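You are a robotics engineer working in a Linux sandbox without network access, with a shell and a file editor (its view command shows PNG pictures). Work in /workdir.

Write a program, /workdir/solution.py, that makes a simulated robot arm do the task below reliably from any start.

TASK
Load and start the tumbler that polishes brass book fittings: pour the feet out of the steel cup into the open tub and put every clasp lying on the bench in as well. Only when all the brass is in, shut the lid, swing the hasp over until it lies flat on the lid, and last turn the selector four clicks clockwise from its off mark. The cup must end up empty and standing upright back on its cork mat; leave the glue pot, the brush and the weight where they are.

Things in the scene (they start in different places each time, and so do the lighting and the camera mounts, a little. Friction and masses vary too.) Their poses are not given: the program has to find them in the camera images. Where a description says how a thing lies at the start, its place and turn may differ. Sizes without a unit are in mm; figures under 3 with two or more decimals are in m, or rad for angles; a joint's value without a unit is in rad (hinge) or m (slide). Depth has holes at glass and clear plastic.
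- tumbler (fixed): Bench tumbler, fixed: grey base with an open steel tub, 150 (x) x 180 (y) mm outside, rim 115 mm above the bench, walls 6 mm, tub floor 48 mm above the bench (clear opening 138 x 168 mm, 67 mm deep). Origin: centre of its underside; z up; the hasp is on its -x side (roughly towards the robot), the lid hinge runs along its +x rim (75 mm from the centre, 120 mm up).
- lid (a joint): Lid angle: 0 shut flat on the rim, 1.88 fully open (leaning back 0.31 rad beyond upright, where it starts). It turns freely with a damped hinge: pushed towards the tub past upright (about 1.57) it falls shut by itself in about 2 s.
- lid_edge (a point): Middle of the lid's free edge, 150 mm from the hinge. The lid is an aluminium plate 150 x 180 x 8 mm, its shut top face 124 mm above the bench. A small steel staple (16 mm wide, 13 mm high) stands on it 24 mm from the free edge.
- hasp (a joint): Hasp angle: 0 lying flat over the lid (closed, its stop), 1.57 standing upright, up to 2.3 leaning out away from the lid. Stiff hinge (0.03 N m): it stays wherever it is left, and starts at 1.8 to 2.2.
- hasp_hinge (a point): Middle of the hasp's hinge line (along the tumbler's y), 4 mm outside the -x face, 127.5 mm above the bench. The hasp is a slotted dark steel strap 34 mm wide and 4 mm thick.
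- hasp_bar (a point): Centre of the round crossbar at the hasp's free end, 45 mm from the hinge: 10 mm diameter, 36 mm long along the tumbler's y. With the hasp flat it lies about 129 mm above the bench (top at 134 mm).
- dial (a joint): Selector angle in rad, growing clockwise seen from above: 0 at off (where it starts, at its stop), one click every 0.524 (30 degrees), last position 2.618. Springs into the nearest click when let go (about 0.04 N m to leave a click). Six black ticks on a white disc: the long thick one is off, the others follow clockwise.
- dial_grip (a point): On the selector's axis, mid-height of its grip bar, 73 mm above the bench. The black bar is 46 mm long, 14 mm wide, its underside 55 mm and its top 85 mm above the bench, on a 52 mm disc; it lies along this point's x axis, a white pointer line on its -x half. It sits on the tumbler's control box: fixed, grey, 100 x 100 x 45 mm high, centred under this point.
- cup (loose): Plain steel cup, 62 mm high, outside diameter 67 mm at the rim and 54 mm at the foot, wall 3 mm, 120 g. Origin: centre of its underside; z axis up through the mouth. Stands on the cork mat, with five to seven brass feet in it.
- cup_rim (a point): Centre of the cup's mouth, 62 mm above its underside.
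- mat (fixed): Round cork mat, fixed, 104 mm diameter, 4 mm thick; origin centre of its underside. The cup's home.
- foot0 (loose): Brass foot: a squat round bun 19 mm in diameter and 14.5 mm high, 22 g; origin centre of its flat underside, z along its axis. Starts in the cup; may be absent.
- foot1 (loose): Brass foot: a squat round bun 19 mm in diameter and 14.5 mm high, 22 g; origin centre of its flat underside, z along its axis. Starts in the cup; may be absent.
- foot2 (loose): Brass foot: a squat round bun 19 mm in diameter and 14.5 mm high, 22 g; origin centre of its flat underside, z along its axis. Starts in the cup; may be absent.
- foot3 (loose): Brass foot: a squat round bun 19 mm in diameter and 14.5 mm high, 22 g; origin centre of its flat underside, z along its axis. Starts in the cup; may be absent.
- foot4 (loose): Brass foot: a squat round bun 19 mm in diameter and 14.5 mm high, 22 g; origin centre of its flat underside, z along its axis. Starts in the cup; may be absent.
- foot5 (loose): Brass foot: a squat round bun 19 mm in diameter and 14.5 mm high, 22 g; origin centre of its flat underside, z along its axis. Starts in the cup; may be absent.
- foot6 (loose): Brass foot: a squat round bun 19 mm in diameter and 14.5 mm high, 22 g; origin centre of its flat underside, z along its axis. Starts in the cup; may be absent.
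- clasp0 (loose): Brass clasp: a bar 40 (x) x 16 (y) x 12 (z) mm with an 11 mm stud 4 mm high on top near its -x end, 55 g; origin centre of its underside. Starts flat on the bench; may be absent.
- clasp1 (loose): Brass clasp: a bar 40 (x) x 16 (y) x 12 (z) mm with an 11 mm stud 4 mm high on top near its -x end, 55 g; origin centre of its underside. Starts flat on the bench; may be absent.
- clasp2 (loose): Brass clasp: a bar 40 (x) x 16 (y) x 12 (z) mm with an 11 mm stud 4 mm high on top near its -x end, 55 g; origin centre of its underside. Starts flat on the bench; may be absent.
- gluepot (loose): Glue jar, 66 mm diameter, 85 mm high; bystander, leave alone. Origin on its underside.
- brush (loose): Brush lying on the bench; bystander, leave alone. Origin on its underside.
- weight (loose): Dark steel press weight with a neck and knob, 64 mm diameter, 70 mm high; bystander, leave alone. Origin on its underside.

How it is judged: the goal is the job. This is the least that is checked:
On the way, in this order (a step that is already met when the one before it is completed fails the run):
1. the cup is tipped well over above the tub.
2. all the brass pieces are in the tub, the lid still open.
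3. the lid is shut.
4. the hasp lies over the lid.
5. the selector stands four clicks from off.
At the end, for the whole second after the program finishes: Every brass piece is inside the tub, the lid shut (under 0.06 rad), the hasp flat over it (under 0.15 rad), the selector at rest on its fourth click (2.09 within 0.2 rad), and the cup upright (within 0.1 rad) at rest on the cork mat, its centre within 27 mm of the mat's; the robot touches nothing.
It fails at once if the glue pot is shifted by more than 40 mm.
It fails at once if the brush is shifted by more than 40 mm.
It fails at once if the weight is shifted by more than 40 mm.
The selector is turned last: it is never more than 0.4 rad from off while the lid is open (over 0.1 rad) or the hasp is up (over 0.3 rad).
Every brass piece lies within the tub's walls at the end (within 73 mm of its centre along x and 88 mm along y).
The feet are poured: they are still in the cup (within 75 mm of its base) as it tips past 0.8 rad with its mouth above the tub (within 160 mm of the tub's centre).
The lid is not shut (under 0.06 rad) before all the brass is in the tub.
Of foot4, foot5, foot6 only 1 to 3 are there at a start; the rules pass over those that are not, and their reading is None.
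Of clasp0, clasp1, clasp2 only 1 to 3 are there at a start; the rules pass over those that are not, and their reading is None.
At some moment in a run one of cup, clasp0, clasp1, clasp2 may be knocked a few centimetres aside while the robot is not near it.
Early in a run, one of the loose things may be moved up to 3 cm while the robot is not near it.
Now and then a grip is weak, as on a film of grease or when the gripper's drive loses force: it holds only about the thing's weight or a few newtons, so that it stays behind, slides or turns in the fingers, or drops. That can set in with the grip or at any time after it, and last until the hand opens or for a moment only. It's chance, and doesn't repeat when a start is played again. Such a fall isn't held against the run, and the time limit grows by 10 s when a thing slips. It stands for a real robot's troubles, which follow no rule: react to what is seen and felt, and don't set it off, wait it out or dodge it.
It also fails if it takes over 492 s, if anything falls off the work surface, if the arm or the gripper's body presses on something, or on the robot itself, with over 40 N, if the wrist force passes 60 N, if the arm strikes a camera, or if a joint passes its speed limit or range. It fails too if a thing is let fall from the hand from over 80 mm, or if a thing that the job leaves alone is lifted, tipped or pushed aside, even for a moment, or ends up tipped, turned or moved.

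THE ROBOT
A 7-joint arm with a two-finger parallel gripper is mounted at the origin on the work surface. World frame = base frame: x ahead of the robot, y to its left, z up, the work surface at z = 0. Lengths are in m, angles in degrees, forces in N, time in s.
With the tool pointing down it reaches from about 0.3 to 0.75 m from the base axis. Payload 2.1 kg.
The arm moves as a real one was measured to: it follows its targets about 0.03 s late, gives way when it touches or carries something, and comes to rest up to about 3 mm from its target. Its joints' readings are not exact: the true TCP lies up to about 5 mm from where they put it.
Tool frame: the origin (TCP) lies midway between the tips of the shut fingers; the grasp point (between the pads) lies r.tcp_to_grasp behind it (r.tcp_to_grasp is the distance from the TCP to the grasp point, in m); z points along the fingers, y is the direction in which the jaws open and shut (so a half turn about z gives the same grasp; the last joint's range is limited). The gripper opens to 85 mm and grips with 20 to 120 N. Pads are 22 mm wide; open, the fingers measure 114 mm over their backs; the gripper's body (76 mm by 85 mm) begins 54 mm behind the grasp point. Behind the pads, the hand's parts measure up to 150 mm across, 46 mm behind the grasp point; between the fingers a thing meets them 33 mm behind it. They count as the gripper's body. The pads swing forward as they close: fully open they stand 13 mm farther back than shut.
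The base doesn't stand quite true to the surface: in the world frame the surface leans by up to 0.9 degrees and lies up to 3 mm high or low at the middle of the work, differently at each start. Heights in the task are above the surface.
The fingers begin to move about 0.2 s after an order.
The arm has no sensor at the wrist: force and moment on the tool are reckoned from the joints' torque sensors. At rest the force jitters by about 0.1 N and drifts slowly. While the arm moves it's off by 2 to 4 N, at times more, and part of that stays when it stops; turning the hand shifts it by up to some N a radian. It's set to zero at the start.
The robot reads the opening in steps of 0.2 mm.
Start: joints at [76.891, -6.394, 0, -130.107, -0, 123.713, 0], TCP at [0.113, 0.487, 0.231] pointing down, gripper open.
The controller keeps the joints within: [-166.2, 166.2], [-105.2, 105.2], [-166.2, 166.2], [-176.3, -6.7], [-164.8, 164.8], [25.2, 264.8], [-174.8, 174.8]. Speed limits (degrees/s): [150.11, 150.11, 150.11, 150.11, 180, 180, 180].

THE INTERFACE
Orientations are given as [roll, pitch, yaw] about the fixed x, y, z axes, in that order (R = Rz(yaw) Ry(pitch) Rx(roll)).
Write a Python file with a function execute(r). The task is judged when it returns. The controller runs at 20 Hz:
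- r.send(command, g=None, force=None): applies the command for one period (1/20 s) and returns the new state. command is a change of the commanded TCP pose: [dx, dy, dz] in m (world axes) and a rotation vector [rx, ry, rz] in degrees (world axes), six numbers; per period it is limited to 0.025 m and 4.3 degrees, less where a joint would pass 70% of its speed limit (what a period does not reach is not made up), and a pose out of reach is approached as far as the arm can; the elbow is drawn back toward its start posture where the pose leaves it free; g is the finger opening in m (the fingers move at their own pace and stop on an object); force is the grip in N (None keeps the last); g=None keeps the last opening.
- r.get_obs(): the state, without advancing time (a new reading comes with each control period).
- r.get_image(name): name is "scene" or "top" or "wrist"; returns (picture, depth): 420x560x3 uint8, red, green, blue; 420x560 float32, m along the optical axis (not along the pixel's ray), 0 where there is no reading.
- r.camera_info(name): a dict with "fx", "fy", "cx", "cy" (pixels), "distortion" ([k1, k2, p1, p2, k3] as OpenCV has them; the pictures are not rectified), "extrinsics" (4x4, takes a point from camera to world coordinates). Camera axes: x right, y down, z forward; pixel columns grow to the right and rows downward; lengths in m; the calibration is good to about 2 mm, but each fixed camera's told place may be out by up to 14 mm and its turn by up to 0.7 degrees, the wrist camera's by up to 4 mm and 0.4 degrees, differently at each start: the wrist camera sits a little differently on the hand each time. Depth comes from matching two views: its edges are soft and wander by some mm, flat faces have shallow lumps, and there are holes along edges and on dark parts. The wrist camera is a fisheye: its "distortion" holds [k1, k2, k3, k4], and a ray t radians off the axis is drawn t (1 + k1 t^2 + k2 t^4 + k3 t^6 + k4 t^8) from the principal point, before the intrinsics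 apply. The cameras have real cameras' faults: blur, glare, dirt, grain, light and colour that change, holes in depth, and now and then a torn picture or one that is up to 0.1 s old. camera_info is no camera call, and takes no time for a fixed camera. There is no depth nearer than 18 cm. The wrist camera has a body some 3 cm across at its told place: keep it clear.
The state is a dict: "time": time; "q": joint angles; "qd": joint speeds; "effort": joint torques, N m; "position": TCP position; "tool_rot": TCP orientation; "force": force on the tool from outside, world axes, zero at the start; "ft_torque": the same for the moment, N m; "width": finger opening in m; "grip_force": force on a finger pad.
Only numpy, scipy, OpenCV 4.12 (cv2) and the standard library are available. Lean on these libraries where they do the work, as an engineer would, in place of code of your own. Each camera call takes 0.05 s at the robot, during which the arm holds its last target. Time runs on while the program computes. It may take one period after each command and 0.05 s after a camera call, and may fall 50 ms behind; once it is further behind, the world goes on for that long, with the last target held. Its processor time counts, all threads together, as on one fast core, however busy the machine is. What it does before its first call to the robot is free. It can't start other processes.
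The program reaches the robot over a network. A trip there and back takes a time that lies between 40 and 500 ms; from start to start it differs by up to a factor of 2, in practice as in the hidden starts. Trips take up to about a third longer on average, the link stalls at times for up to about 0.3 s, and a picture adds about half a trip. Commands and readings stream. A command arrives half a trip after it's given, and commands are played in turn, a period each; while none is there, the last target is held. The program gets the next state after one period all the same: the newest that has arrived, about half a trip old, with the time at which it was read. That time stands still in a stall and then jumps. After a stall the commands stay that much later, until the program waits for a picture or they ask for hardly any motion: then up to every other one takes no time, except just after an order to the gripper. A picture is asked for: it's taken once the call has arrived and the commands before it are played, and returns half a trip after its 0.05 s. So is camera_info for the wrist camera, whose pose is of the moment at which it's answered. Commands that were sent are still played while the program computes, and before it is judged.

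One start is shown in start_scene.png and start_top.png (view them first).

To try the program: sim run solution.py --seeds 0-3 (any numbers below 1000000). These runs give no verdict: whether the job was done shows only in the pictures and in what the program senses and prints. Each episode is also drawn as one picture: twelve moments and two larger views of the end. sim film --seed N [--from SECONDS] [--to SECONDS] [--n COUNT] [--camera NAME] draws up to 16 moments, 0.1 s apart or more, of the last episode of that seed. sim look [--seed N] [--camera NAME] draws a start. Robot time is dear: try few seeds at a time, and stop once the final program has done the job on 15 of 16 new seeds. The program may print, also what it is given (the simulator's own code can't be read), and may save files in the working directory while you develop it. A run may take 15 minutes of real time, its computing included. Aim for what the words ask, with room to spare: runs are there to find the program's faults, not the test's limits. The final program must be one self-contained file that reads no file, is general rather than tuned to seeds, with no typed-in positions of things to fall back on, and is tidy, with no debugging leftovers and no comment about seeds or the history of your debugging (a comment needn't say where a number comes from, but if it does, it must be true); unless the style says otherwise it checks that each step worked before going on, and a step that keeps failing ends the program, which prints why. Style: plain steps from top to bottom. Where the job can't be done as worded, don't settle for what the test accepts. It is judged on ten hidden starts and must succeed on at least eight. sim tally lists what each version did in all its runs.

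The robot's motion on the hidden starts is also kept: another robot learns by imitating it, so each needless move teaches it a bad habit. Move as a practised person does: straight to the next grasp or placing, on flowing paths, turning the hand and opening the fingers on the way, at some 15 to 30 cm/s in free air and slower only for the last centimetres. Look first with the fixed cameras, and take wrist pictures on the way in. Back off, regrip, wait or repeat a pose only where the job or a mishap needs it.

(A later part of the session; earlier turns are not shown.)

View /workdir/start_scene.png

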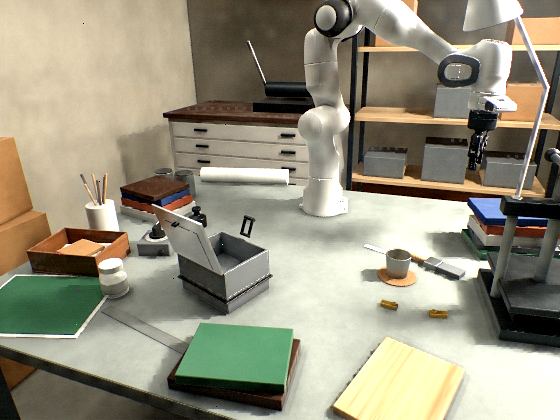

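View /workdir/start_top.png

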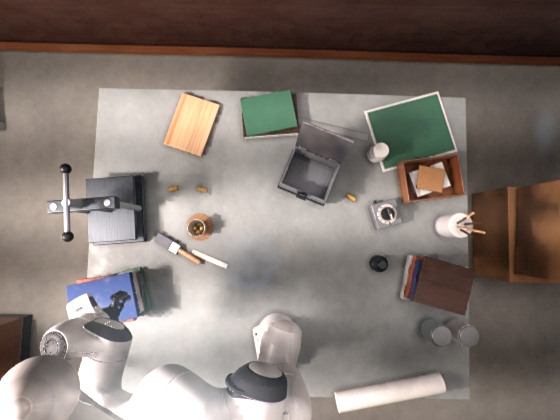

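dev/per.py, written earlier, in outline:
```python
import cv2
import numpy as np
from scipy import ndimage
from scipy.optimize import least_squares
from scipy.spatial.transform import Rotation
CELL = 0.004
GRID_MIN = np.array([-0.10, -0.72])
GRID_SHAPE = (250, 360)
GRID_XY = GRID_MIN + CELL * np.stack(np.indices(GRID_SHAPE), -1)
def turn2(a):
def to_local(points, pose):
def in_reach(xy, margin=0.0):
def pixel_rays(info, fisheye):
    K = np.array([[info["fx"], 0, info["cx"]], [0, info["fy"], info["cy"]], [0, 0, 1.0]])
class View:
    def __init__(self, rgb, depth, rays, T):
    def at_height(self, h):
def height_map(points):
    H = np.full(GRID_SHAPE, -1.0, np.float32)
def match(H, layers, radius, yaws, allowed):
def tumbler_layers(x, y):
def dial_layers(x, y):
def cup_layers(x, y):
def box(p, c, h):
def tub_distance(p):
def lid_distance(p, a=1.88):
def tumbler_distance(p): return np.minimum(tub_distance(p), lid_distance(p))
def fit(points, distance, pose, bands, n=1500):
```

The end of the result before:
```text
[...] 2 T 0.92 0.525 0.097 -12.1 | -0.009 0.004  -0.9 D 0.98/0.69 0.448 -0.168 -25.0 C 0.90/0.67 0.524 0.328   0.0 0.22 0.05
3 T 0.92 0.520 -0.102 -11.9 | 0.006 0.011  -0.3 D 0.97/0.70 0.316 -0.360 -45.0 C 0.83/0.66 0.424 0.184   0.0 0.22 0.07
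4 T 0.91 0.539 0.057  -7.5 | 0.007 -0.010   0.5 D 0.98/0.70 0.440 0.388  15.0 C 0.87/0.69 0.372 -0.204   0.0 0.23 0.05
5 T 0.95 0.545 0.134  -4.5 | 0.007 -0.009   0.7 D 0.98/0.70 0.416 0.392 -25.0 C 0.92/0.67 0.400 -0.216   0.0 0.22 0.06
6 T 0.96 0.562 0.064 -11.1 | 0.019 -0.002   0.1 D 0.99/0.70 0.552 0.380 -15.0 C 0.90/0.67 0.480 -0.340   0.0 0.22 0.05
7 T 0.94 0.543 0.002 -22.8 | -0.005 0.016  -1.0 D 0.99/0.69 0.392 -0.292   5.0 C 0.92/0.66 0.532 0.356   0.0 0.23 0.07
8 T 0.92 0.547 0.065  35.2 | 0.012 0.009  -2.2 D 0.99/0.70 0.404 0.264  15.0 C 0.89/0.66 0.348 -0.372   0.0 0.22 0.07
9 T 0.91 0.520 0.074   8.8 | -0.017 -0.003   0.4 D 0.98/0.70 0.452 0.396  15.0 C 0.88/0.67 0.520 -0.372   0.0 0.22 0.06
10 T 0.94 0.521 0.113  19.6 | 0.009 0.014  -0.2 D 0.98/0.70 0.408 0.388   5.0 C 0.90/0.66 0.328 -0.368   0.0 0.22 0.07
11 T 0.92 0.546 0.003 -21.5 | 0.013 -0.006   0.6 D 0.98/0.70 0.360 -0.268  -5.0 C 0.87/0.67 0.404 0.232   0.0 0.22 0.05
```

```bash
cd /workdir/dev; cat > c.py <<'E'
from per import *
import pickle
def warmth(v):
    c=cv2.GaussianBlur(v.rgb.astype(np.float32),(0,0),0.9)+15
    bench=v.valid&(abs(v.points[...,2])<.005)&in_reach(v.points[...,:2])
    w=np.log(np.minimum(c[...,0],1.5*c[...,1])*c[...,1]/c[...,2]**2)/2
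    return w-np.median(w[bench])
for n,sl in (('top',(slice(110,320),slice(120,440))),('scene',(slice(180,390),slice(130,480)))):
  ims=[]
  for s in range(12):
    d=pickle.load(open(f'../data/s{s}.pkl','rb'))
    v=View(*d[n][0],pixel_rays(d[n+'_info'],False),d[n+'_info']['extrinsics'])
    w=warmth(v)
    im=cv2.applyColorMap((np.sqrt(np.clip(w/1.2,0,1))*255).astype(np.uint8),cv2.COLORMAP_TURBO)
    im[~in_reach(v.at_height(.01))]//=3
    ims.append(cv2.resize(im[sl],None,fx=1.5,fy=1.5,interpolation=cv2.INTER_NEAREST))
  cv2.imwrite(f'../pics/c{n}.png',np.vstack([np.hstack(ims[i:i+4]) for i in (0,4,8)]))
E
python3 c.py
```

View /workdir/pics/ctop.png

View /workdir/pics/cscene.png

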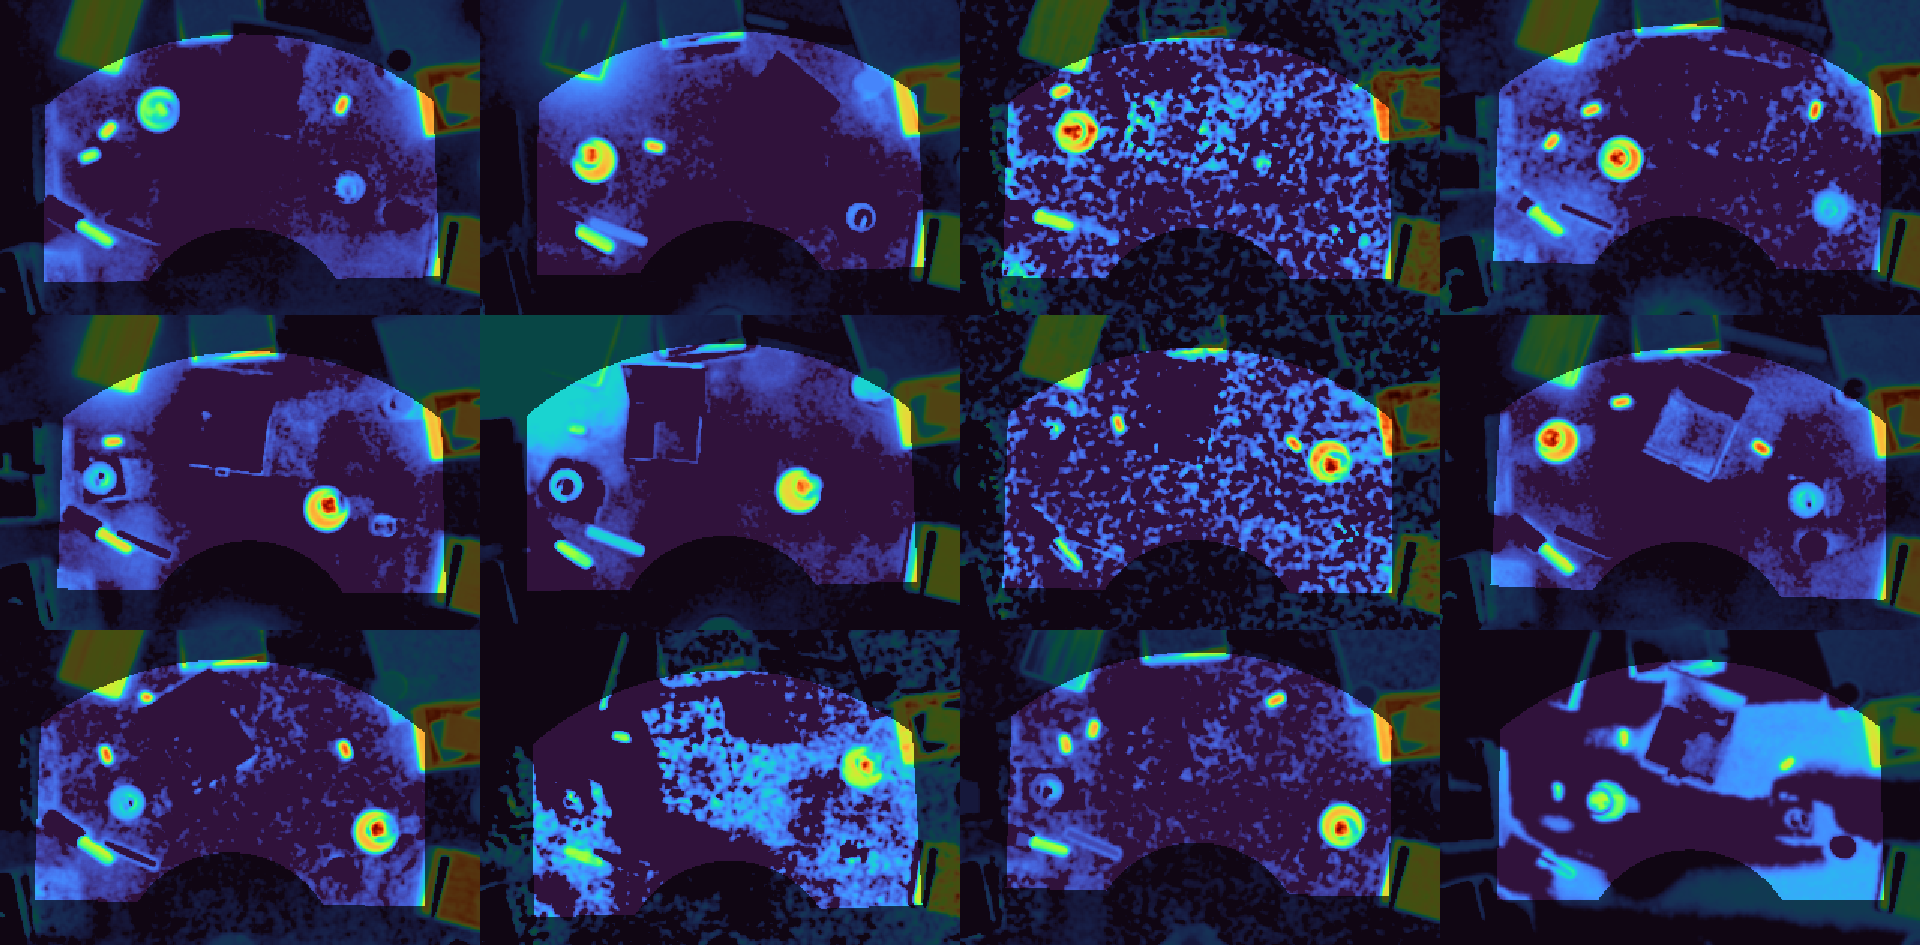

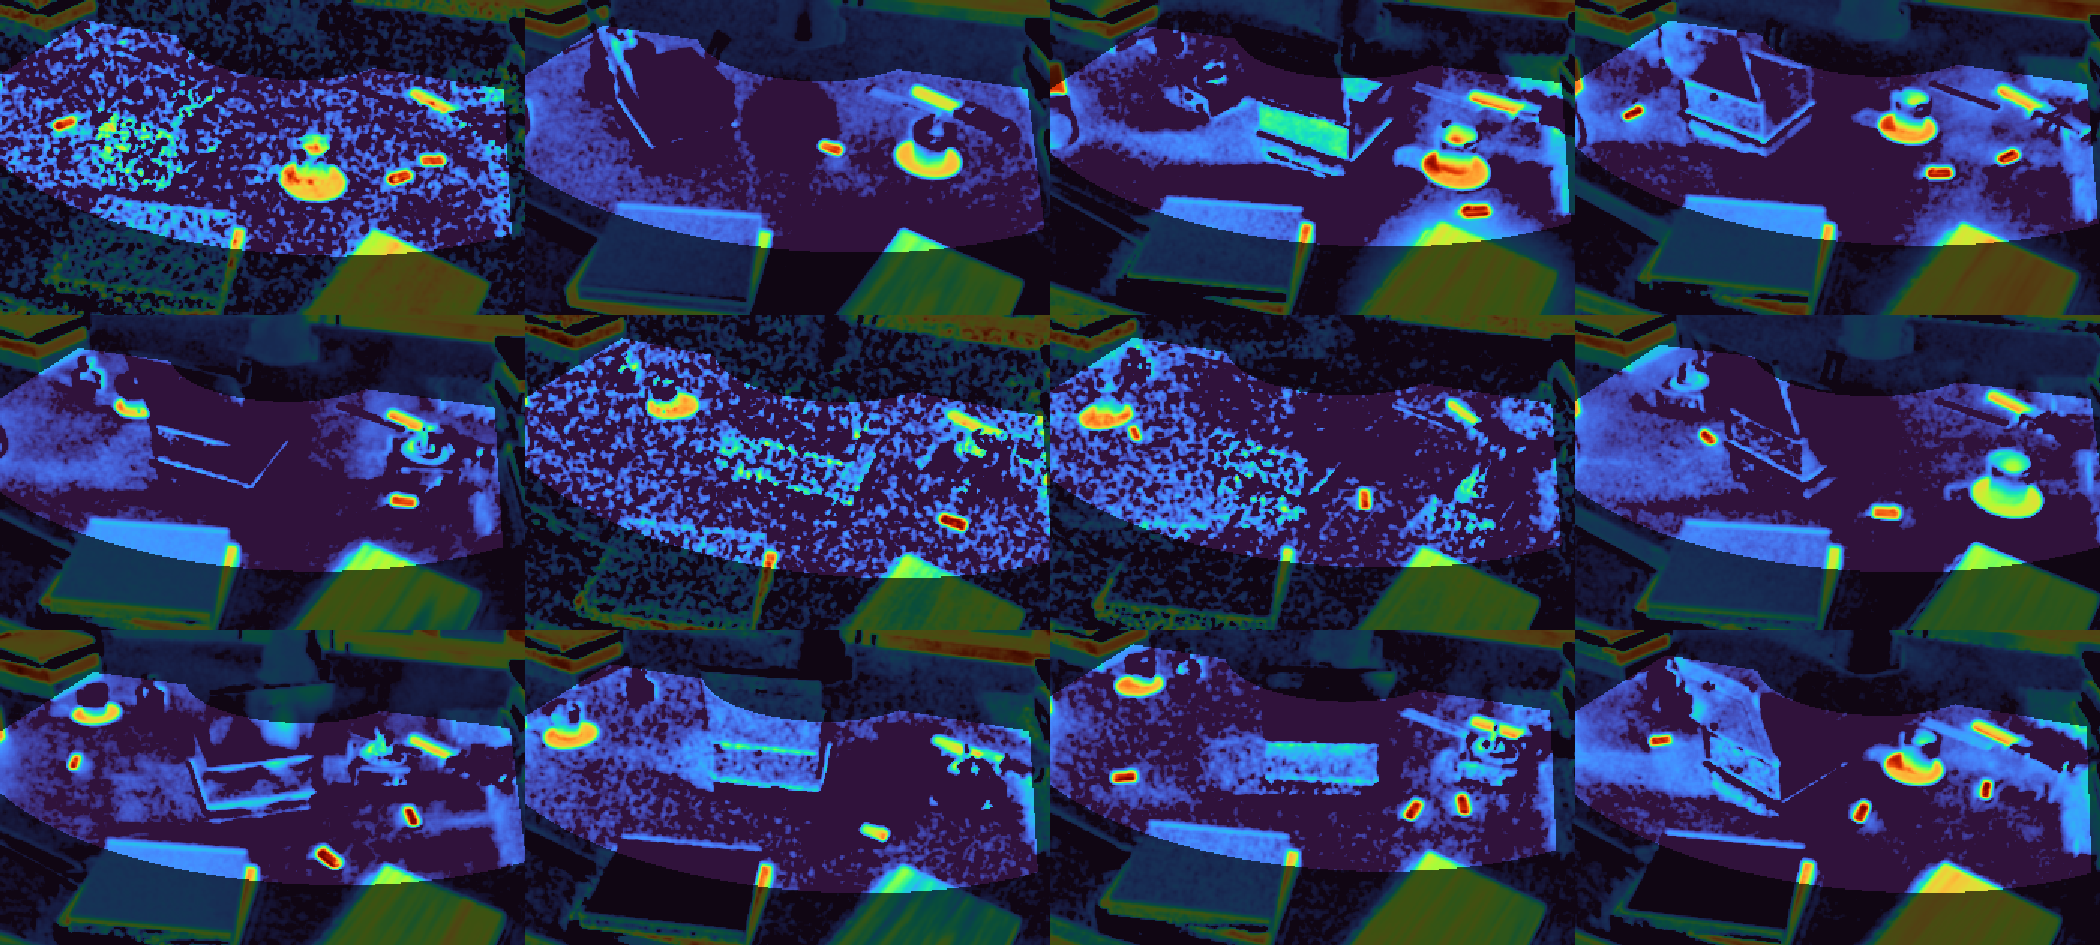

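```bash
cd /workdir/dev; cat > kin.py <<'E'
DH = [(0, .333, 0), (0, 0, -90), (0, .316, 90), (.0825, 0, 90), (-.0825, .384, -90), (0, 0, 90), (.088, .107, 90)]
def frames(q):
    T = np.broadcast_to(np.eye(4), q.shape[:-1] + (4, 4)); out = []
    for i, (a, d, al) in enumerate(DH):
        ca, sa = np.cos(np.radians(al)), np.sin(np.radians(al))
        c, s = np.cos(q[..., i]), np.sin(q[..., i])
        A = np.zeros(T.shape)
        A[..., 0, 0], A[..., 0, 1], A[..., 0, 3] = c, -s, a
        A[..., 1, 0], A[..., 1, 1], A[..., 1, 2], A[..., 1, 3] = s * ca, c * ca, -sa, -d * sa
        A[..., 2, 0], A[..., 2, 1], A[..., 2, 2], A[..., 2, 3] = s * sa, c * sa, ca, d * ca
        A[..., 3, 3] = 1
        T = T @ A; out.append(T)
    return np.stack(out, -3)
E
cat > t.py <<'E'
import numpy as np,pickle
from scipy.spatial.transform import Rotation as R
exec(open('kin.py').read())
for s in (0,1,2):
  o=pickle.load(open(f'../data/s{s}.pkl','rb'))['obs']
  T=np.eye(4);T[:3,:3]=R.from_euler('xyz',o['tool_rot'],degrees=True).as_matrix();T[:3,3]=o['position']
  print(np.round(np.linalg.inv(frames(np.radians(o['q']))[-1])@T,4),o['q'])
E
python3 t.py
sed '/^if __name__/,$d' per.py > exp1.py; cat >> exp1.py <<'E'
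import pickle,time
def tool(yaw,tilt=0,az=0):
    return Rotation.from_rotvec(np.radians(tilt)*np.array([-np.sin(az),np.cos(az),0]))*Rotation.from_euler('xyz',[np.pi,0,yaw])
def execute(r):
    log=[];pics=[]
    d={n:r.get_image(n) for n in('top','scene')}; info={n:r.camera_info(n) for n in ('top','scene','wrist')}
    v=View(*d['top'],pixel_rays(info['top'],False),info['top']['extrinsics'])
    P=v.points[v.valid]; H=height_map(P); al=in_reach(GRID_XY)
    _,T=match(H,tumbler_layers,.15,np.radians(range(-60,61,8)),al)
    T,_,_=fit(P[P[:,2]>.055],tumbler_distance,T,(.015,.01))
    _,D=match(H,dial_layers,.1,np.radians(range(-45,45,10)),al)
    _,C=match(H,cup_layers,.06,[0],al)
    o=r.get_obs(); st=[o['position'].copy(),Rotation.from_euler('xyz',o['tool_rot'],degrees=True)]
    def step(p,R,g=None):
        o=r.send(np.r_[p-st[0],(R*st[1].inv()).as_rotvec(degrees=True)],g); st[:]=p,R
        log.append((p,R.as_quat(),o)); return o
    def go(p,R,v=.25,g=None):
        p=np.array(p,float);p0,R0=st; w=(R*R0.inv()).as_rotvec()
        n=int(20*max(1.5*np.linalg.norm(p-p0)/v,1.5*np.linalg.norm(w)/1.0,.4))
        for i in range(1,n+1):
            s=i/n; s=s*s*(3-2*s); step(p0+s*(p-p0),Rotation.from_rotvec(w*s)*R0,g)
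    def pic(n=3):
        for _ in range(n): step(*st)
        a=r.get_image('wrist'); o=r.get_obs(); i=r.camera_info('wrist'); pics.append((a,o,i,r.get_obs()))
        print(len(pics),o['time'],np.round((o['position']-st[0])*1e3,1),np.round(o['force'],1),np.round(o['q']))
    go([.3,.3,.3],tool(.8))
    go([C[0],C[1],.17],tool(np.pi/2,-20,np.pi/2*-1)); pic()
    go([.4,.0,.28],tool(0))
    go([T[0]-.05,T[1],.32],tool(T[2])); pic()
    go([T[0]-.05,T[1]+.03,.38],tool(np.pi/2+T[2],-55,T[2]-np.pi/2)); pic()
    go([T[0]-.05,T[1]+.03,.38],tool(np.pi/2+T[2],70,T[2]-np.pi/2)); pic()
    go([.4,-.1,.32],tool(0))
    go([D[0],D[1],.16],tool(D[2]),g=.04); pic()
    go([.38,0.0,.25],tool(0),g=0)
    go([.38,0.0,.03],tool(0)); pic()
    f0=r.get_obs()['force']
    for k in range(200):
        o=step(st[0]-[0,0,.0003],st[1])
        if o['force'][2]-f0[2]>10: break
    pic(8)
    go([.38,0.0,.1],tool(0)); pic()
    pickle.dump(dict(log=log,pics=pics,d=d,info=info,T=T,D=D,C=C),open('/workdir/data/exp1.pkl','wb'))
E
cd ..; sim run dev/exp1.py --seeds 3
```

```text
[[ 1.     -0.      0.      0.    ]
 [ 0.      1.     -0.     -0.    ]
 [-0.      0.      1.      0.1734]
 [ 0.      0.      0.      1.    ]] [ 7.68808568e+01 -6.44305788e+00  5.74993785e-04 -1.30250379e+02
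 -4.51579013e-03  1.23739013e+02 -5.77347989e-04]
[[ 1.      0.     -0.      0.    ]
 [-0.      1.     -0.     -0.    ]
 [ 0.      0.      1.      0.1734]
 [ 0.      0.      0.      1.    ]] [ 7.68837635e+01 -6.44251183e+00  7.61887435e-04 -1.30248659e+02
 -4.93794216e-03  1.23738127e+02  1.08706795e-03]
[[ 1.      0.     -0.     -0.    ]
 [-0.      1.     -0.     -0.    ]
 [ 0.      0.      1.      0.1734]
 [ 0.      0.      0.      1.    ]] [ 7.68790014e+01 -6.44475758e+00 -3.20802299e-04 -1.30248951e+02
 -5.19727718e-03  1.23738260e+02 -1.85175327e-04]
seed 3: ran (41.74 s, 0.48 s of it while the program computed)
  peaks (forces smoothed over 0.04 s; joint_speed as a share of its limit): {'wrist_N': 24.62, 'joint_speed': 0.45}
  printed:
    1 5.7 [ 0.7  0.9 -0.4] [ 0.8 -0.5 -2.1] [  46.    0.  -14. -132.  -19.  120.  -47.]
    2 10.0083 [ 0.6  0.1 -0.5] [-0.2 -2.4 -0.7] [   2.  -14.  -13. -124.   -4.  111.    3.]
    3 14.0333 [ 0.4  1.1 -0.7] [ 0.3 -0.4 -2.7] [  13.   -1.    4. -113.  -46.   81.  -54.]
    4 18.6917 [ 0.3  0.5 -0.9] [ 1.4 -2.7 -0.2] [ -14.    1.  -26. -120.   58.   78. -129.]
    5 24.6083 [-0.2  1.  -0.4] [-1.6 -1.8 -1.1] [ -45.   -4.   -4. -140.   -0.  135.   -4.]
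    6 29.5083 [ 0.1  0.6 -0.2] [-0.  -1.8 -1.3] [  -9.    1.    9. -160.   -0.  161.    0.]
    7 37.9833 [-0.9  0.4  6.5] [-8.2 -1.2 22.3] [  -1.    9.    1. -159.   -1.  168.    1.]
    8 39.85 [-0.5 -0.   0.3] [-0.2 -2.9 -0.4] [  -1.  -12.    1. -159.   -0.  147.    0.]
seed 3 drawn, picture: /workdir/pics/film_13_3.png
1 run
```

```bash
cd /workdir/dev; cat > t.py <<'E'
import numpy as np,pickle,cv2
from scipy.spatial.transform import Rotation as R
exec(open('kin.py').read())
np.set_printoptions(precision=2,suppress=True,linewidth=200)
d=pickle.load(open('../data/exp1.pkl','rb'))
def M(o):
  T=np.eye(4);T[:3,:3]=R.from_euler('xyz',o['tool_rot'],degrees=True).as_matrix();T[:3,3]=o['position'];return T
ims=[]
for a,o,i,o2 in d['pics']:
  X=np.linalg.inv(M(o2))@i['extrinsics']; print(X[:3,3]*1e3,R.from_matrix(X[:3,:3]).as_euler('xyz',degrees=True),o['time'],o2['time'],(o2['position']-o['position'])*1e3)
  ims.append(np.vstack([a[0][...,::-1],cv2.applyColorMap((np.clip((a[1]-.1)/.5,0,1)*255).astype(np.uint8),cv2.COLORMAP_TURBO)]))
cv2.imwrite('../pics/w.png',np.vstack([np.hstack([ims[i] for i in (0,1,2,4)]),np.hstack([ims[i][:420] for i in (3,5,6,7)])]))
for p,q,o in d['log'][-150:-20:3]: print(round(o['time'],2),p*1e3,o['position']*1e3,o['force'],o['width'],o['grip_force'])
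for p,q,o in d['log'][:60:2]: print(round(o['time'],2),p*1e3,o['position']*1e3,o['force'],o['q'])
# null-space model
q0=np.radians([76.891,-6.394,0,-130.107,0,123.713,0])
def jac(q):
  F=frames(q); p=F[-1,:3,3]+.1734*F[-1,:3,2]; z=F[:,:3,2]
  return p,F[-1,:3,:3],np.vstack([np.cross(z,p-F[:,:3,3]).T,z.T])
Q=np.radians([o['q'] for _,_,o in d['log']])
A=[];b=[]
for k in range(len(Q)-1):
  dt=d['log'][k+1][2]['time']-d['log'][k][2]['time']
  if not .03<dt<.07: continue
  J=jac((Q[k]+Q[k+1])/2)[2]; n=np.linalg.svd(J)[2][-1]
  A.append(n*(q0-Q[k])); b.append(n@(Q[k+1]-Q[k]))
A=np.array(A);b=np.array(b)
c=np.linalg.lstsq(A,b,rcond=None)[0];print(c*100,np.std(b),np.std(b-A@c))
E
python3 t.py
```

View /workdir/pics/w.png

View /workdir/pics/film_13_3.png

```text
[ -83.72    3.99 -141.4 ] [-19.12  -0.07 -89.97] 5.7 6.1 [-0.02  0.05  0.01]
[ -83.72    4.01 -141.4 ] [-19.12  -0.06 -89.97] 10.0083 10.4917 [-0.1  -0.33 -0.02]
[ -83.73    3.98 -141.4 ] [-19.12  -0.07 -89.97] 14.0333 14.4917 [-0.    0.01 -0.02]
[ -83.71    3.99 -141.4 ] [-19.12  -0.07 -89.98] 18.6917 19.1667 [-0.    0.02 -0.  ]
[ -83.73    3.98 -141.38] [-19.12  -0.07 -89.98] 24.6083 25.0167 [-0.   -0.02  0.01]
[ -83.73    3.99 -141.38] [-19.12  -0.06 -89.97] 29.5083 29.9667 [0.01 0.02 0.01]
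[ -83.73    4.   -141.39] [-19.12  -0.07 -89.97] 37.9833 38.3333 [-0.    0.03 -0.01]
[ -83.73    3.99 -141.38] [-19.12  -0.07 -89.97] 39.85 40.25 [ 0.03 -0.    0.01]
30.68 [380.    0.   25.8] [380.03   0.59  29.67] [ 0.07 -1.95 -1.22] 0.0 0.0
30.78 [380.    0.   24.9] [379.59   0.6   29.11] [-0.02 -1.34 -1.01] 0.0 0.0
30.98 [380.   0.  24.] [379.41   0.58  27.85] [-0.15 -1.68  0.05] 0.0 0.0
31.13 [380.    0.   23.1] [379.29   0.59  26.91] [ 0.62 -1.99 -0.49] 0.0 0.0
31.28 [380.    0.   22.2] [379.24   0.59  26.02] [ 0.16 -1.91 -1.06] 0.0 0.0
31.43 [380.    0.   21.3] [379.16   0.59  25.14] [-0.03 -2.07 -0.85] 0.0 0.0
31.58 [380.    0.   20.4] [379.08   0.6   24.18] [ 0.07 -2.16 -0.81] 0.0 0.0
31.73 [380.    0.   19.5] [379.02   0.6   23.33] [ 0.29 -2.47 -0.71] 0.0 0.0
31.88 [380.    0.   18.6] [379.01   0.6   22.42] [ 0.09 -2.86 -0.77] 0.0 0.0
32.02 [380.    0.   17.7] [379.03   0.59  21.53] [ 0.74 -1.66 -1.22] 0.0 0.0
32.18 [380.    0.   16.8] [379.05   0.59  20.59] [ 0.49 -1.55 -1.67] 0.0 0.0
32.33 [380.    0.   15.9] [379.05   0.6   19.74] [-0.42 -2.22 -2.09] 0.0 0.0
32.48 [380.   0.  15.] [379.06   0.58  18.92] [-1.03 -2.68 -1.75] 0.0 0.0
32.62 [380.    0.   14.1] [379.02   0.6   18.1 ] [-1.03 -3.17 -1.57] 0.0 0.0
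32.77 [380.    0.   13.2] [379.06   0.6   17.18] [-0.62 -2.73 -0.9 ] 0.0 0.0
32.92 [380.    0.   12.3] [379.02   0.61  16.24] [ 0.07 -2.56 -0.59] 0.0 0.0
33.06 [380.    0.   11.4] [379.03   0.61  15.43] [ 0.6  -1.5  -0.51] 0.0 0.0
33.21 [380.    0.   10.5] [379.04   0.6   14.54] [ 0.23 -1.42 -0.81] 0.0 0.0
33.36 [380.    0.    9.6] [379.03   0.6   13.65] [ 0.1  -1.92 -0.81] 0.0 0.0
33.48 [380.    0.    8.7] [379.07   0.6   12.91] [-0.3  -2.13 -1.49] 0.0 0.0
33.68 [380.    0.    7.8] [379.05   0.6   11.7 ] [-0.57 -1.81 -2.05] 0.0 0.0
33.78 [380.    0.    6.9] [379.05   0.6   11.11] [-0.07 -1.84 -2.32] 0.0 0.0
33.98 [380.   0.   6.] [379.06   0.59   9.91] [-0.26 -1.77 -1.81] 0.0 0.0
34.12 [380.    0.    5.1] [379.06   0.56   9.11] [ 0.56 -1.86 -1.63] 0.0 0.0
34.26 [380.    0.    4.2] [379.05   0.56   8.25] [ 0.84 -1.45 -1.51] 0.0 0.0
34.38 [380.    0.    3.3] [379.07   0.57   7.57] [ 0.62 -0.95 -1.39] 0.0 0.0
34.49 [380.    0.    2.4] [379.07   0.57   6.87] [ 0.87 -1.11 -2.17] 0.0 0.0
34.68 [380.    0.    1.5] [379.07   0.56   5.72] [ 0.77 -1.65 -2.4 ] 0.0 0.0
34.83 [380.    0.    0.6] [379.05   0.55   4.86] [ 1.49 -1.22 -1.44] 0.0 0.0
35.03 [380.    0.   -0.3] [379.08   0.53   3.63] [ 0.4  -2.39 -2.33] 0.0 0.0
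35.12 [380.    0.   -1.2] [379.05   0.53   3.11] [ 0.33 -2.19 -1.79] 0.0 0.0
35.33 [380.    0.   -2.1] [379.08   0.52   1.87] [-0.36 -2.62 -1.25] 0.0 0.0
35.48 [380.   0.  -3.] [379.08   0.51   0.92] [-0.31 -2.52 -0.41] 0.0 0.0
35.63 [380.    0.   -3.9] [379.09   0.5    0.04] [ 0.57 -3.04 -1.04] 0.0 0.0
35.73 [380.    0.   -4.8] [379.08   0.49  -0.52] [ 0.92 -3.17  0.01] 0.0 0.0
35.88 [380.    0.   -5.7] [379.08   0.48  -1.42] [ 1.02 -2.57 -0.53] 0.0 0.0
36.05 [380.    0.   -6.6] [379.08   0.46  -2.47] [ 0.63 -2.47 -1.39] 0.0 0.0
36.2 [380.    0.   -7.5] [379.09   0.46  -3.36] [-0.25 -2.41 -1.32] 0.0 0.0
36.38 [380.    0.   -8.4] [379.1    0.46  -4.41] [-0.61 -1.4  -1.09] 0.0 0.0
36.52 [380.    0.   -9.3] [379.15   0.44  -4.95] [-3.28 -1.3   4.41] 0.0 2.7254609868396074
36.67 [380.    0.  -10.2] [379.13   0.45  -4.97] [-3.21 -1.36  5.37] 0.0 3.1938610738143325
36.79 [380.    0.  -11.1] [379.09   0.43  -5.01] [-3.6  -1.49  7.44] 0.0 4.258079188875854
36.95 [380.    0.  -11.7] [379.11   0.44  -5.04] [-4.92 -1.42 11.09] 0.0 6.0990953631699085
36.95 [380.    0.  -11.7] [379.11   0.44  -5.04] [-4.92 -1.42 11.09] 0.0 6.0990953631699085
1.94 [113.9  485.59 230.87] [113.36 486.1  230.64] [-0.13 -0.17 -0.08] [  76.87   -6.44   -0.   -130.25   -0.    123.74    0.  ]
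2.08 [117.98 481.52 232.38] [113.36 486.12 230.66] [-0.11 -0.13 -0.15] [  76.88   -6.44   -0.   -130.25   -0.    123.74   -0.  ]
2.17 [125.61 473.91 235.22] [113.38 486.1  230.64] [-0.15 -0.21 -0.13] [  76.87   -6.44   -0.   -130.25   -0.    123.74   -0.  ]
2.27 [136.25 463.3  239.17] [113.35 486.11 230.66] [-0.15 -0.15 -0.16] [  76.88   -6.44    0.   -130.25   -0.    123.74    0.  ]
2.38 [149.35 450.23 244.04] [113.37 486.12 230.66] [-0.19 -0.15 -0.17] [  76.88   -6.44   -0.   -130.25   -0.    123.74   -0.  ]
2.48 [164.37 435.26 249.61] [114.18 485.92 230.72] [-1.09 -0.75 -1.94] [  76.81   -6.45   -0.03 -130.25   -0.    123.74    0.14]
2.57 [180.75 418.93 255.7 ] [118.   483.81 231.49] [-2.13  0.19 -0.99] [  76.54   -6.73   -0.26 -130.45   -0.    123.7     0.42]
2.68 [197.95 401.77 262.09] [128.87 473.82 235.19] [-1.52 -0.5  -2.93] [  75.72   -8.13   -0.96 -131.42   -0.03  123.25    0.66]
2.78 [215.42 384.35 268.58] [141.06 461.58 240.53] [-0.24 -1.32 -1.23] [  74.75   -9.95   -1.75 -132.58   -0.21  122.65    0.99]
2.87 [232.62 367.19 274.97] [152.23 450.07 245.04] [-0.67 -0.8  -1.31] [  73.82  -11.54   -2.47 -133.56   -0.44  122.06    1.39]
2.97 [249.   350.86 281.05] [167.58 434.86 250.4 ] [-0.39 -0.51 -2.74] [  72.48  -13.45   -3.46 -134.69   -0.8   121.28    1.87]
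3.03 [264.02 335.89 286.63] [178.85 423.87 254.33] [-0.09  0.16 -2.17] [  71.45  -14.75   -4.18 -135.38   -1.09  120.69    2.15]
3.13 [277.12 322.82 291.5 ] [196.28 406.49 260.93] [-0.63 -2.25 -1.62] [  69.76  -16.72   -5.29 -136.27   -1.58  119.68    2.52]
3.28 [287.75 312.21 295.45] [222.42 379.94 270.96] [ 0.62 -0.04 -1.05] [  67.01  -19.36   -6.94 -137.19   -2.43  118.05    3.01]
3.38 [295.39 304.6  298.29] [238.1  364.16 276.63] [-0.47 -1.03 -1.86] [  65.27  -20.63   -7.89 -137.45   -2.94  117.08    3.21]
3.48 [299.46 300.53 299.8 ] [254.26 347.93 282.53] [ 1.07 -0.86 -0.94] [  63.39  -21.74   -8.83 -137.5    -3.46  116.08    3.33]
3.58 [300.58 299.46 299.39] [268.62 332.94 287.45] [-0.61 -0.49 -1.39] [  61.59  -22.62   -9.64 -137.48   -3.9   115.26    3.38]
3.67 [304.93 295.39 294.83] [280.04 321.2  291.55] [-1.01 -1.9  -2.25] [  60.09  -23.16  -10.21 -137.3    -4.22  114.59    3.38]
3.73 [312.9  287.94 286.48] [287.16 314.16 294.32] [ 0.57  0.24 -1.03] [  59.13  -23.39  -10.51 -137.07   -4.39  114.14    3.38]
3.83 [323.72 277.81 275.13] [295.36 306.11 297.49] [ 0.04 -1.15 -1.73] [  57.91  -23.56  -10.75 -136.72   -4.54  113.61    3.37]
3.98 [336.64 265.72 261.59] [301.06 300.46 299.46] [ 0.76  0.08 -1.67] [  56.88  -23.62  -10.76 -136.46   -4.56  113.28    3.11]
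4.07 [350.89 252.39 246.64] [301.29 299.58 299.3 ] [-0.78 -0.35 -0.6 ] [  56.61  -23.6   -10.58 -136.47   -4.56  113.18    2.53]
4.17 [365.72 238.52 231.1 ] [303.06 295.71 295.63] [-0.6   0.21 -0.04] [  56.16  -23.14  -10.49 -136.47   -4.83  112.93    0.36]
4.28 [380.35 224.83 215.76] [312.14 285.64 284.44] [-0.66 -1.2  -2.14] [  55.27  -21.5   -11.05 -136.34   -5.61  112.91   -4.05]
4.36 [394.03 212.03 201.42] [322.31 276.12 273.64] [ 0.12 -2.11 -0.37] [  54.68  -19.61  -11.92 -135.94   -6.45  112.93   -8.44]
4.46 [406.   200.84 188.87] [335.81 264.19 260.19] [-1.59 -2.04 -1.04] [  53.97  -17.08  -12.91 -135.31   -7.77  113.11  -14.19]
4.55 [415.49 191.96 178.92] [346.19 255.96 249.02] [ 1.1  -1.34 -2.1 ] [  53.34  -14.99  -13.6  -134.83   -8.54  113.58  -17.47]
4.65 [421.75 186.11 172.36] [355.94 245.73 239.56] [-2.8   0.93 -0.99] [  52.83  -13.23  -14.06 -134.45  -10.19  113.76  -23.13]
4.77 [424. 184. 170.] [373.66 227.47 220.76] [-1.54 -0.24 -0.44] [  51.52   -9.79  -14.88 -133.82  -12.42  114.66  -30.  ]
4.83 [424. 184. 170.] [385.   218.19 208.63] [ 0.85 -0.13 -1.28] [  50.68   -7.5   -15.25 -133.37  -13.62  115.68  -33.78]
[  0.02   8.5    2.15  30.97   9.12 -10.05  -1.25] 0.004513701824733049 0.0017144080119995892
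```

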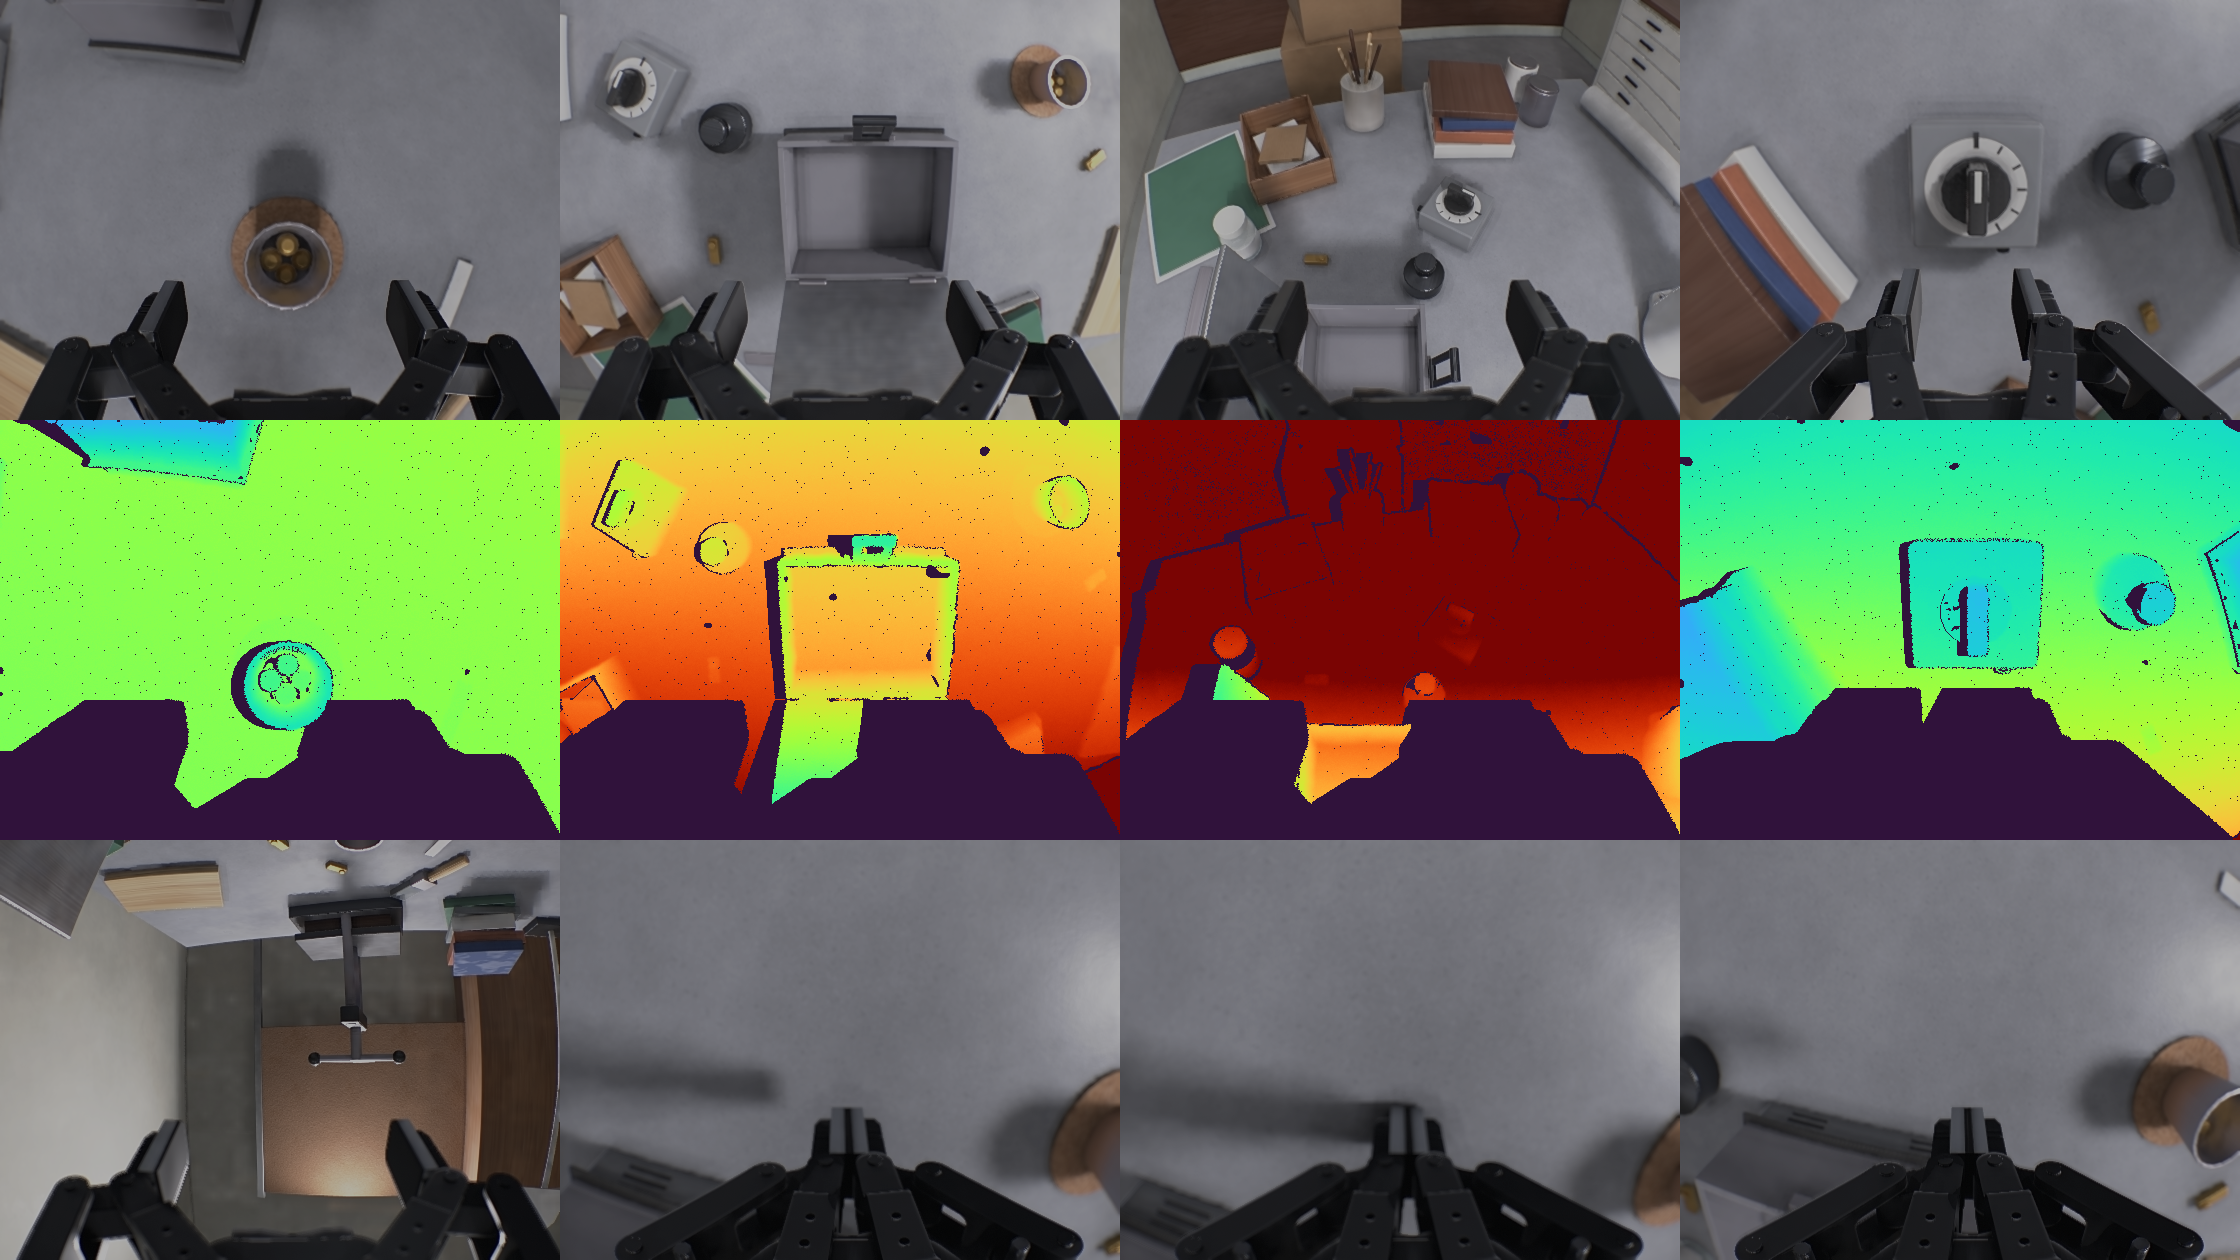

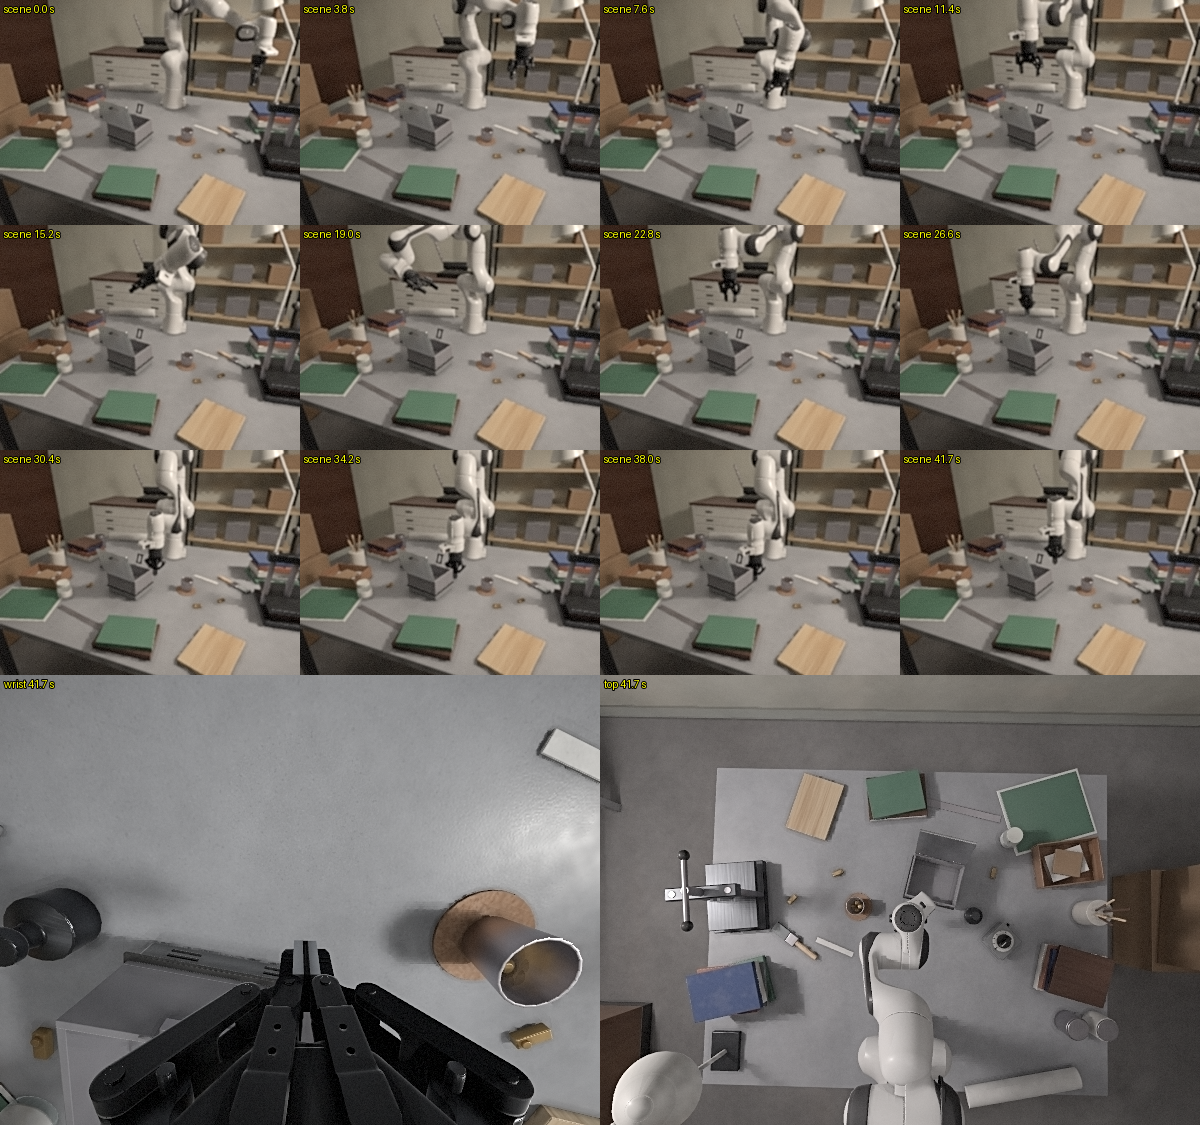

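```bash
cd /workdir/dev; cat > t.py <<'E'
from per import *
import pickle
R=Rotation
exec(open('kin.py').read())
np.set_printoptions(precision=2,suppress=True,linewidth=200)
d=pickle.load(open('../data/exp1.pkl','rb'))
q0=np.radians([76.891,-6.394,0,-130.107,0,123.713,0])
def jac(q):
  F=frames(q); p=F[-1,:3,3]+.1734*F[-1,:3,2]; z=F[:,:3,2]
  return p,F[-1,:3,:3],np.vstack([np.cross(z,p-F[:,:3,3]).T,z.T])
L=d['log']; Rs=R.from_quat([l[1] for l in L]).as_matrix()
idx=[max(i for i,l in enumerate(L) if l[2]['time']<=o['time']) for _,o,_,_ in d['pics']]
def roll(w):
  q=q0.copy();Q=[]
  for k,(p,_,o) in enumerate(L[:idx[5]+1]):
    for it in range(2):
      pp,RR,J=jac(q); e=np.r_[p-pp,R.from_matrix(Rs[k]@RR.T).as_rotvec()]
      Ji=np.linalg.pinv(J); q=q+Ji@e+(np.eye(7)-Ji@J)@(w*(q0-q))*(it==0)
    Q.append(q)
  return np.degrees(Q)
for name,w in (('all',np.ones(7)),('q3',np.eye(7)[2]),('2-6',np.r_[0,1,1,1,1,1,0]),('234',np.r_[0,1,1,1,0,0,0]),('not1',np.r_[0,1,1,1,1,1,1])):
  for k in (0,.01,.02,.05,.1):
    Q=roll(w*k); print(name,k,np.array([Q[i][2]-o['q'][2] for i,(_,o,_,_) in zip(idx[:6],d['pics'])]))
rays=pixel_rays(d['info']['wrist'],True)
for a,o,i,o2 in [d['pics'][k] for k in (0,1,2,4,5,7)]:
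  v=View(*a,rays,i['extrinsics']); h=v.points[...,2][v.valid]; print(v.plane*1e3,v.plane@[.38,0,1]*1e3,np.std(h[abs(h)<.005])*1e3)
E
python3 t.py
```

```text
all 0 [-12.08 -27.12 -34.63 -55.62 -33.12 -22.06]
all 0.01 [-11.48 -25.71 -33.4  -54.85 -49.54 -41.76]
all 0.02 [-11.01 -25.18 -33.5  -54.1  -55.29 -44.66]
all 0.05 [-10.12 -24.99 -33.99 -52.81 -56.9  -45.65]
all 0.1 [ -9.38 -25.31 -34.06 -52.07 -56.34 -46.32]
q3 0 [-12.08 -27.12 -34.63 -55.62 -33.12 -22.06]
q3 0.01 [ -8.47 -17.71 -17.32 -33.87  -8.25   2.09]
q3 0.02 [ -5.41 -10.73  -8.26 -12.82   1.4    6.19]
q3 0.05 [ 1.26  0.56 -0.39  5.18  4.46 -0.07]
q3 0.1 [ 7.3   6.89 -0.85 15.98  1.77 -6.09]
2-6 0 [-12.08 -27.12 -34.63 -55.62 -33.12 -22.06]
2-6 0.01 [ -7.9  -15.61 -15.17 -30.01  -8.05   1.7 ]
2-6 0.02 [ -4.46  -7.91  -6.12 -11.44  -0.93   3.26]
2-6 0.05 [ 2.67  3.18  0.58  4.23 -0.04 -3.16]
2-6 0.1 [ 8.61  8.52 -0.55 14.05 -0.3  -7.53]
234 0 [-12.08 -27.12 -34.63 -55.62 -33.12 -22.06]
234 0.01 [ -8.32 -17.06 -16.67 -32.13  -7.35   2.59]
234 0.02 [ -5.16  -9.87  -7.64 -12.03   1.57   5.69]
234 0.05 [ 1.61  1.33 -0.15  5.46  3.5  -1.1 ]
234 0.1 [ 7.56  7.37 -0.81 16.1   1.09 -6.63]
not1 0 [-12.08 -27.12 -34.63 -55.62 -33.12 -22.06]
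not1 0.01 [ -8.02 -15.58 -15.13 -37.15 -12.91  -1.96]
not1 0.02 [ -4.73  -8.02  -6.2  -18.48  -7.16  -0.33]
not1 0.05 [ 1.97  2.82  0.42 -5.6  -5.26 -4.73]
not1 0.1 [ 7.41  8.25 -0.66  3.82 -2.81 -8.05]
[ 14.53  12.13 -12.25] -6.727913984944697 0.9469116098174195
[ 17.49   1.58 -13.01] -6.367365022836293 1.1159236213532313
[ 12.28  11.53 -11.22] -6.549829670728794 1.6355539478659211
[ 17.02  -0.73 -13.32] -6.850689240463153 0.8207305652358382
[ 22.36   4.04 -12.81] -4.318066920302538 1.0076310990607653
[ 15.62   3.08 -10.1 ] -4.166558909673232 0.9590851158612672
```

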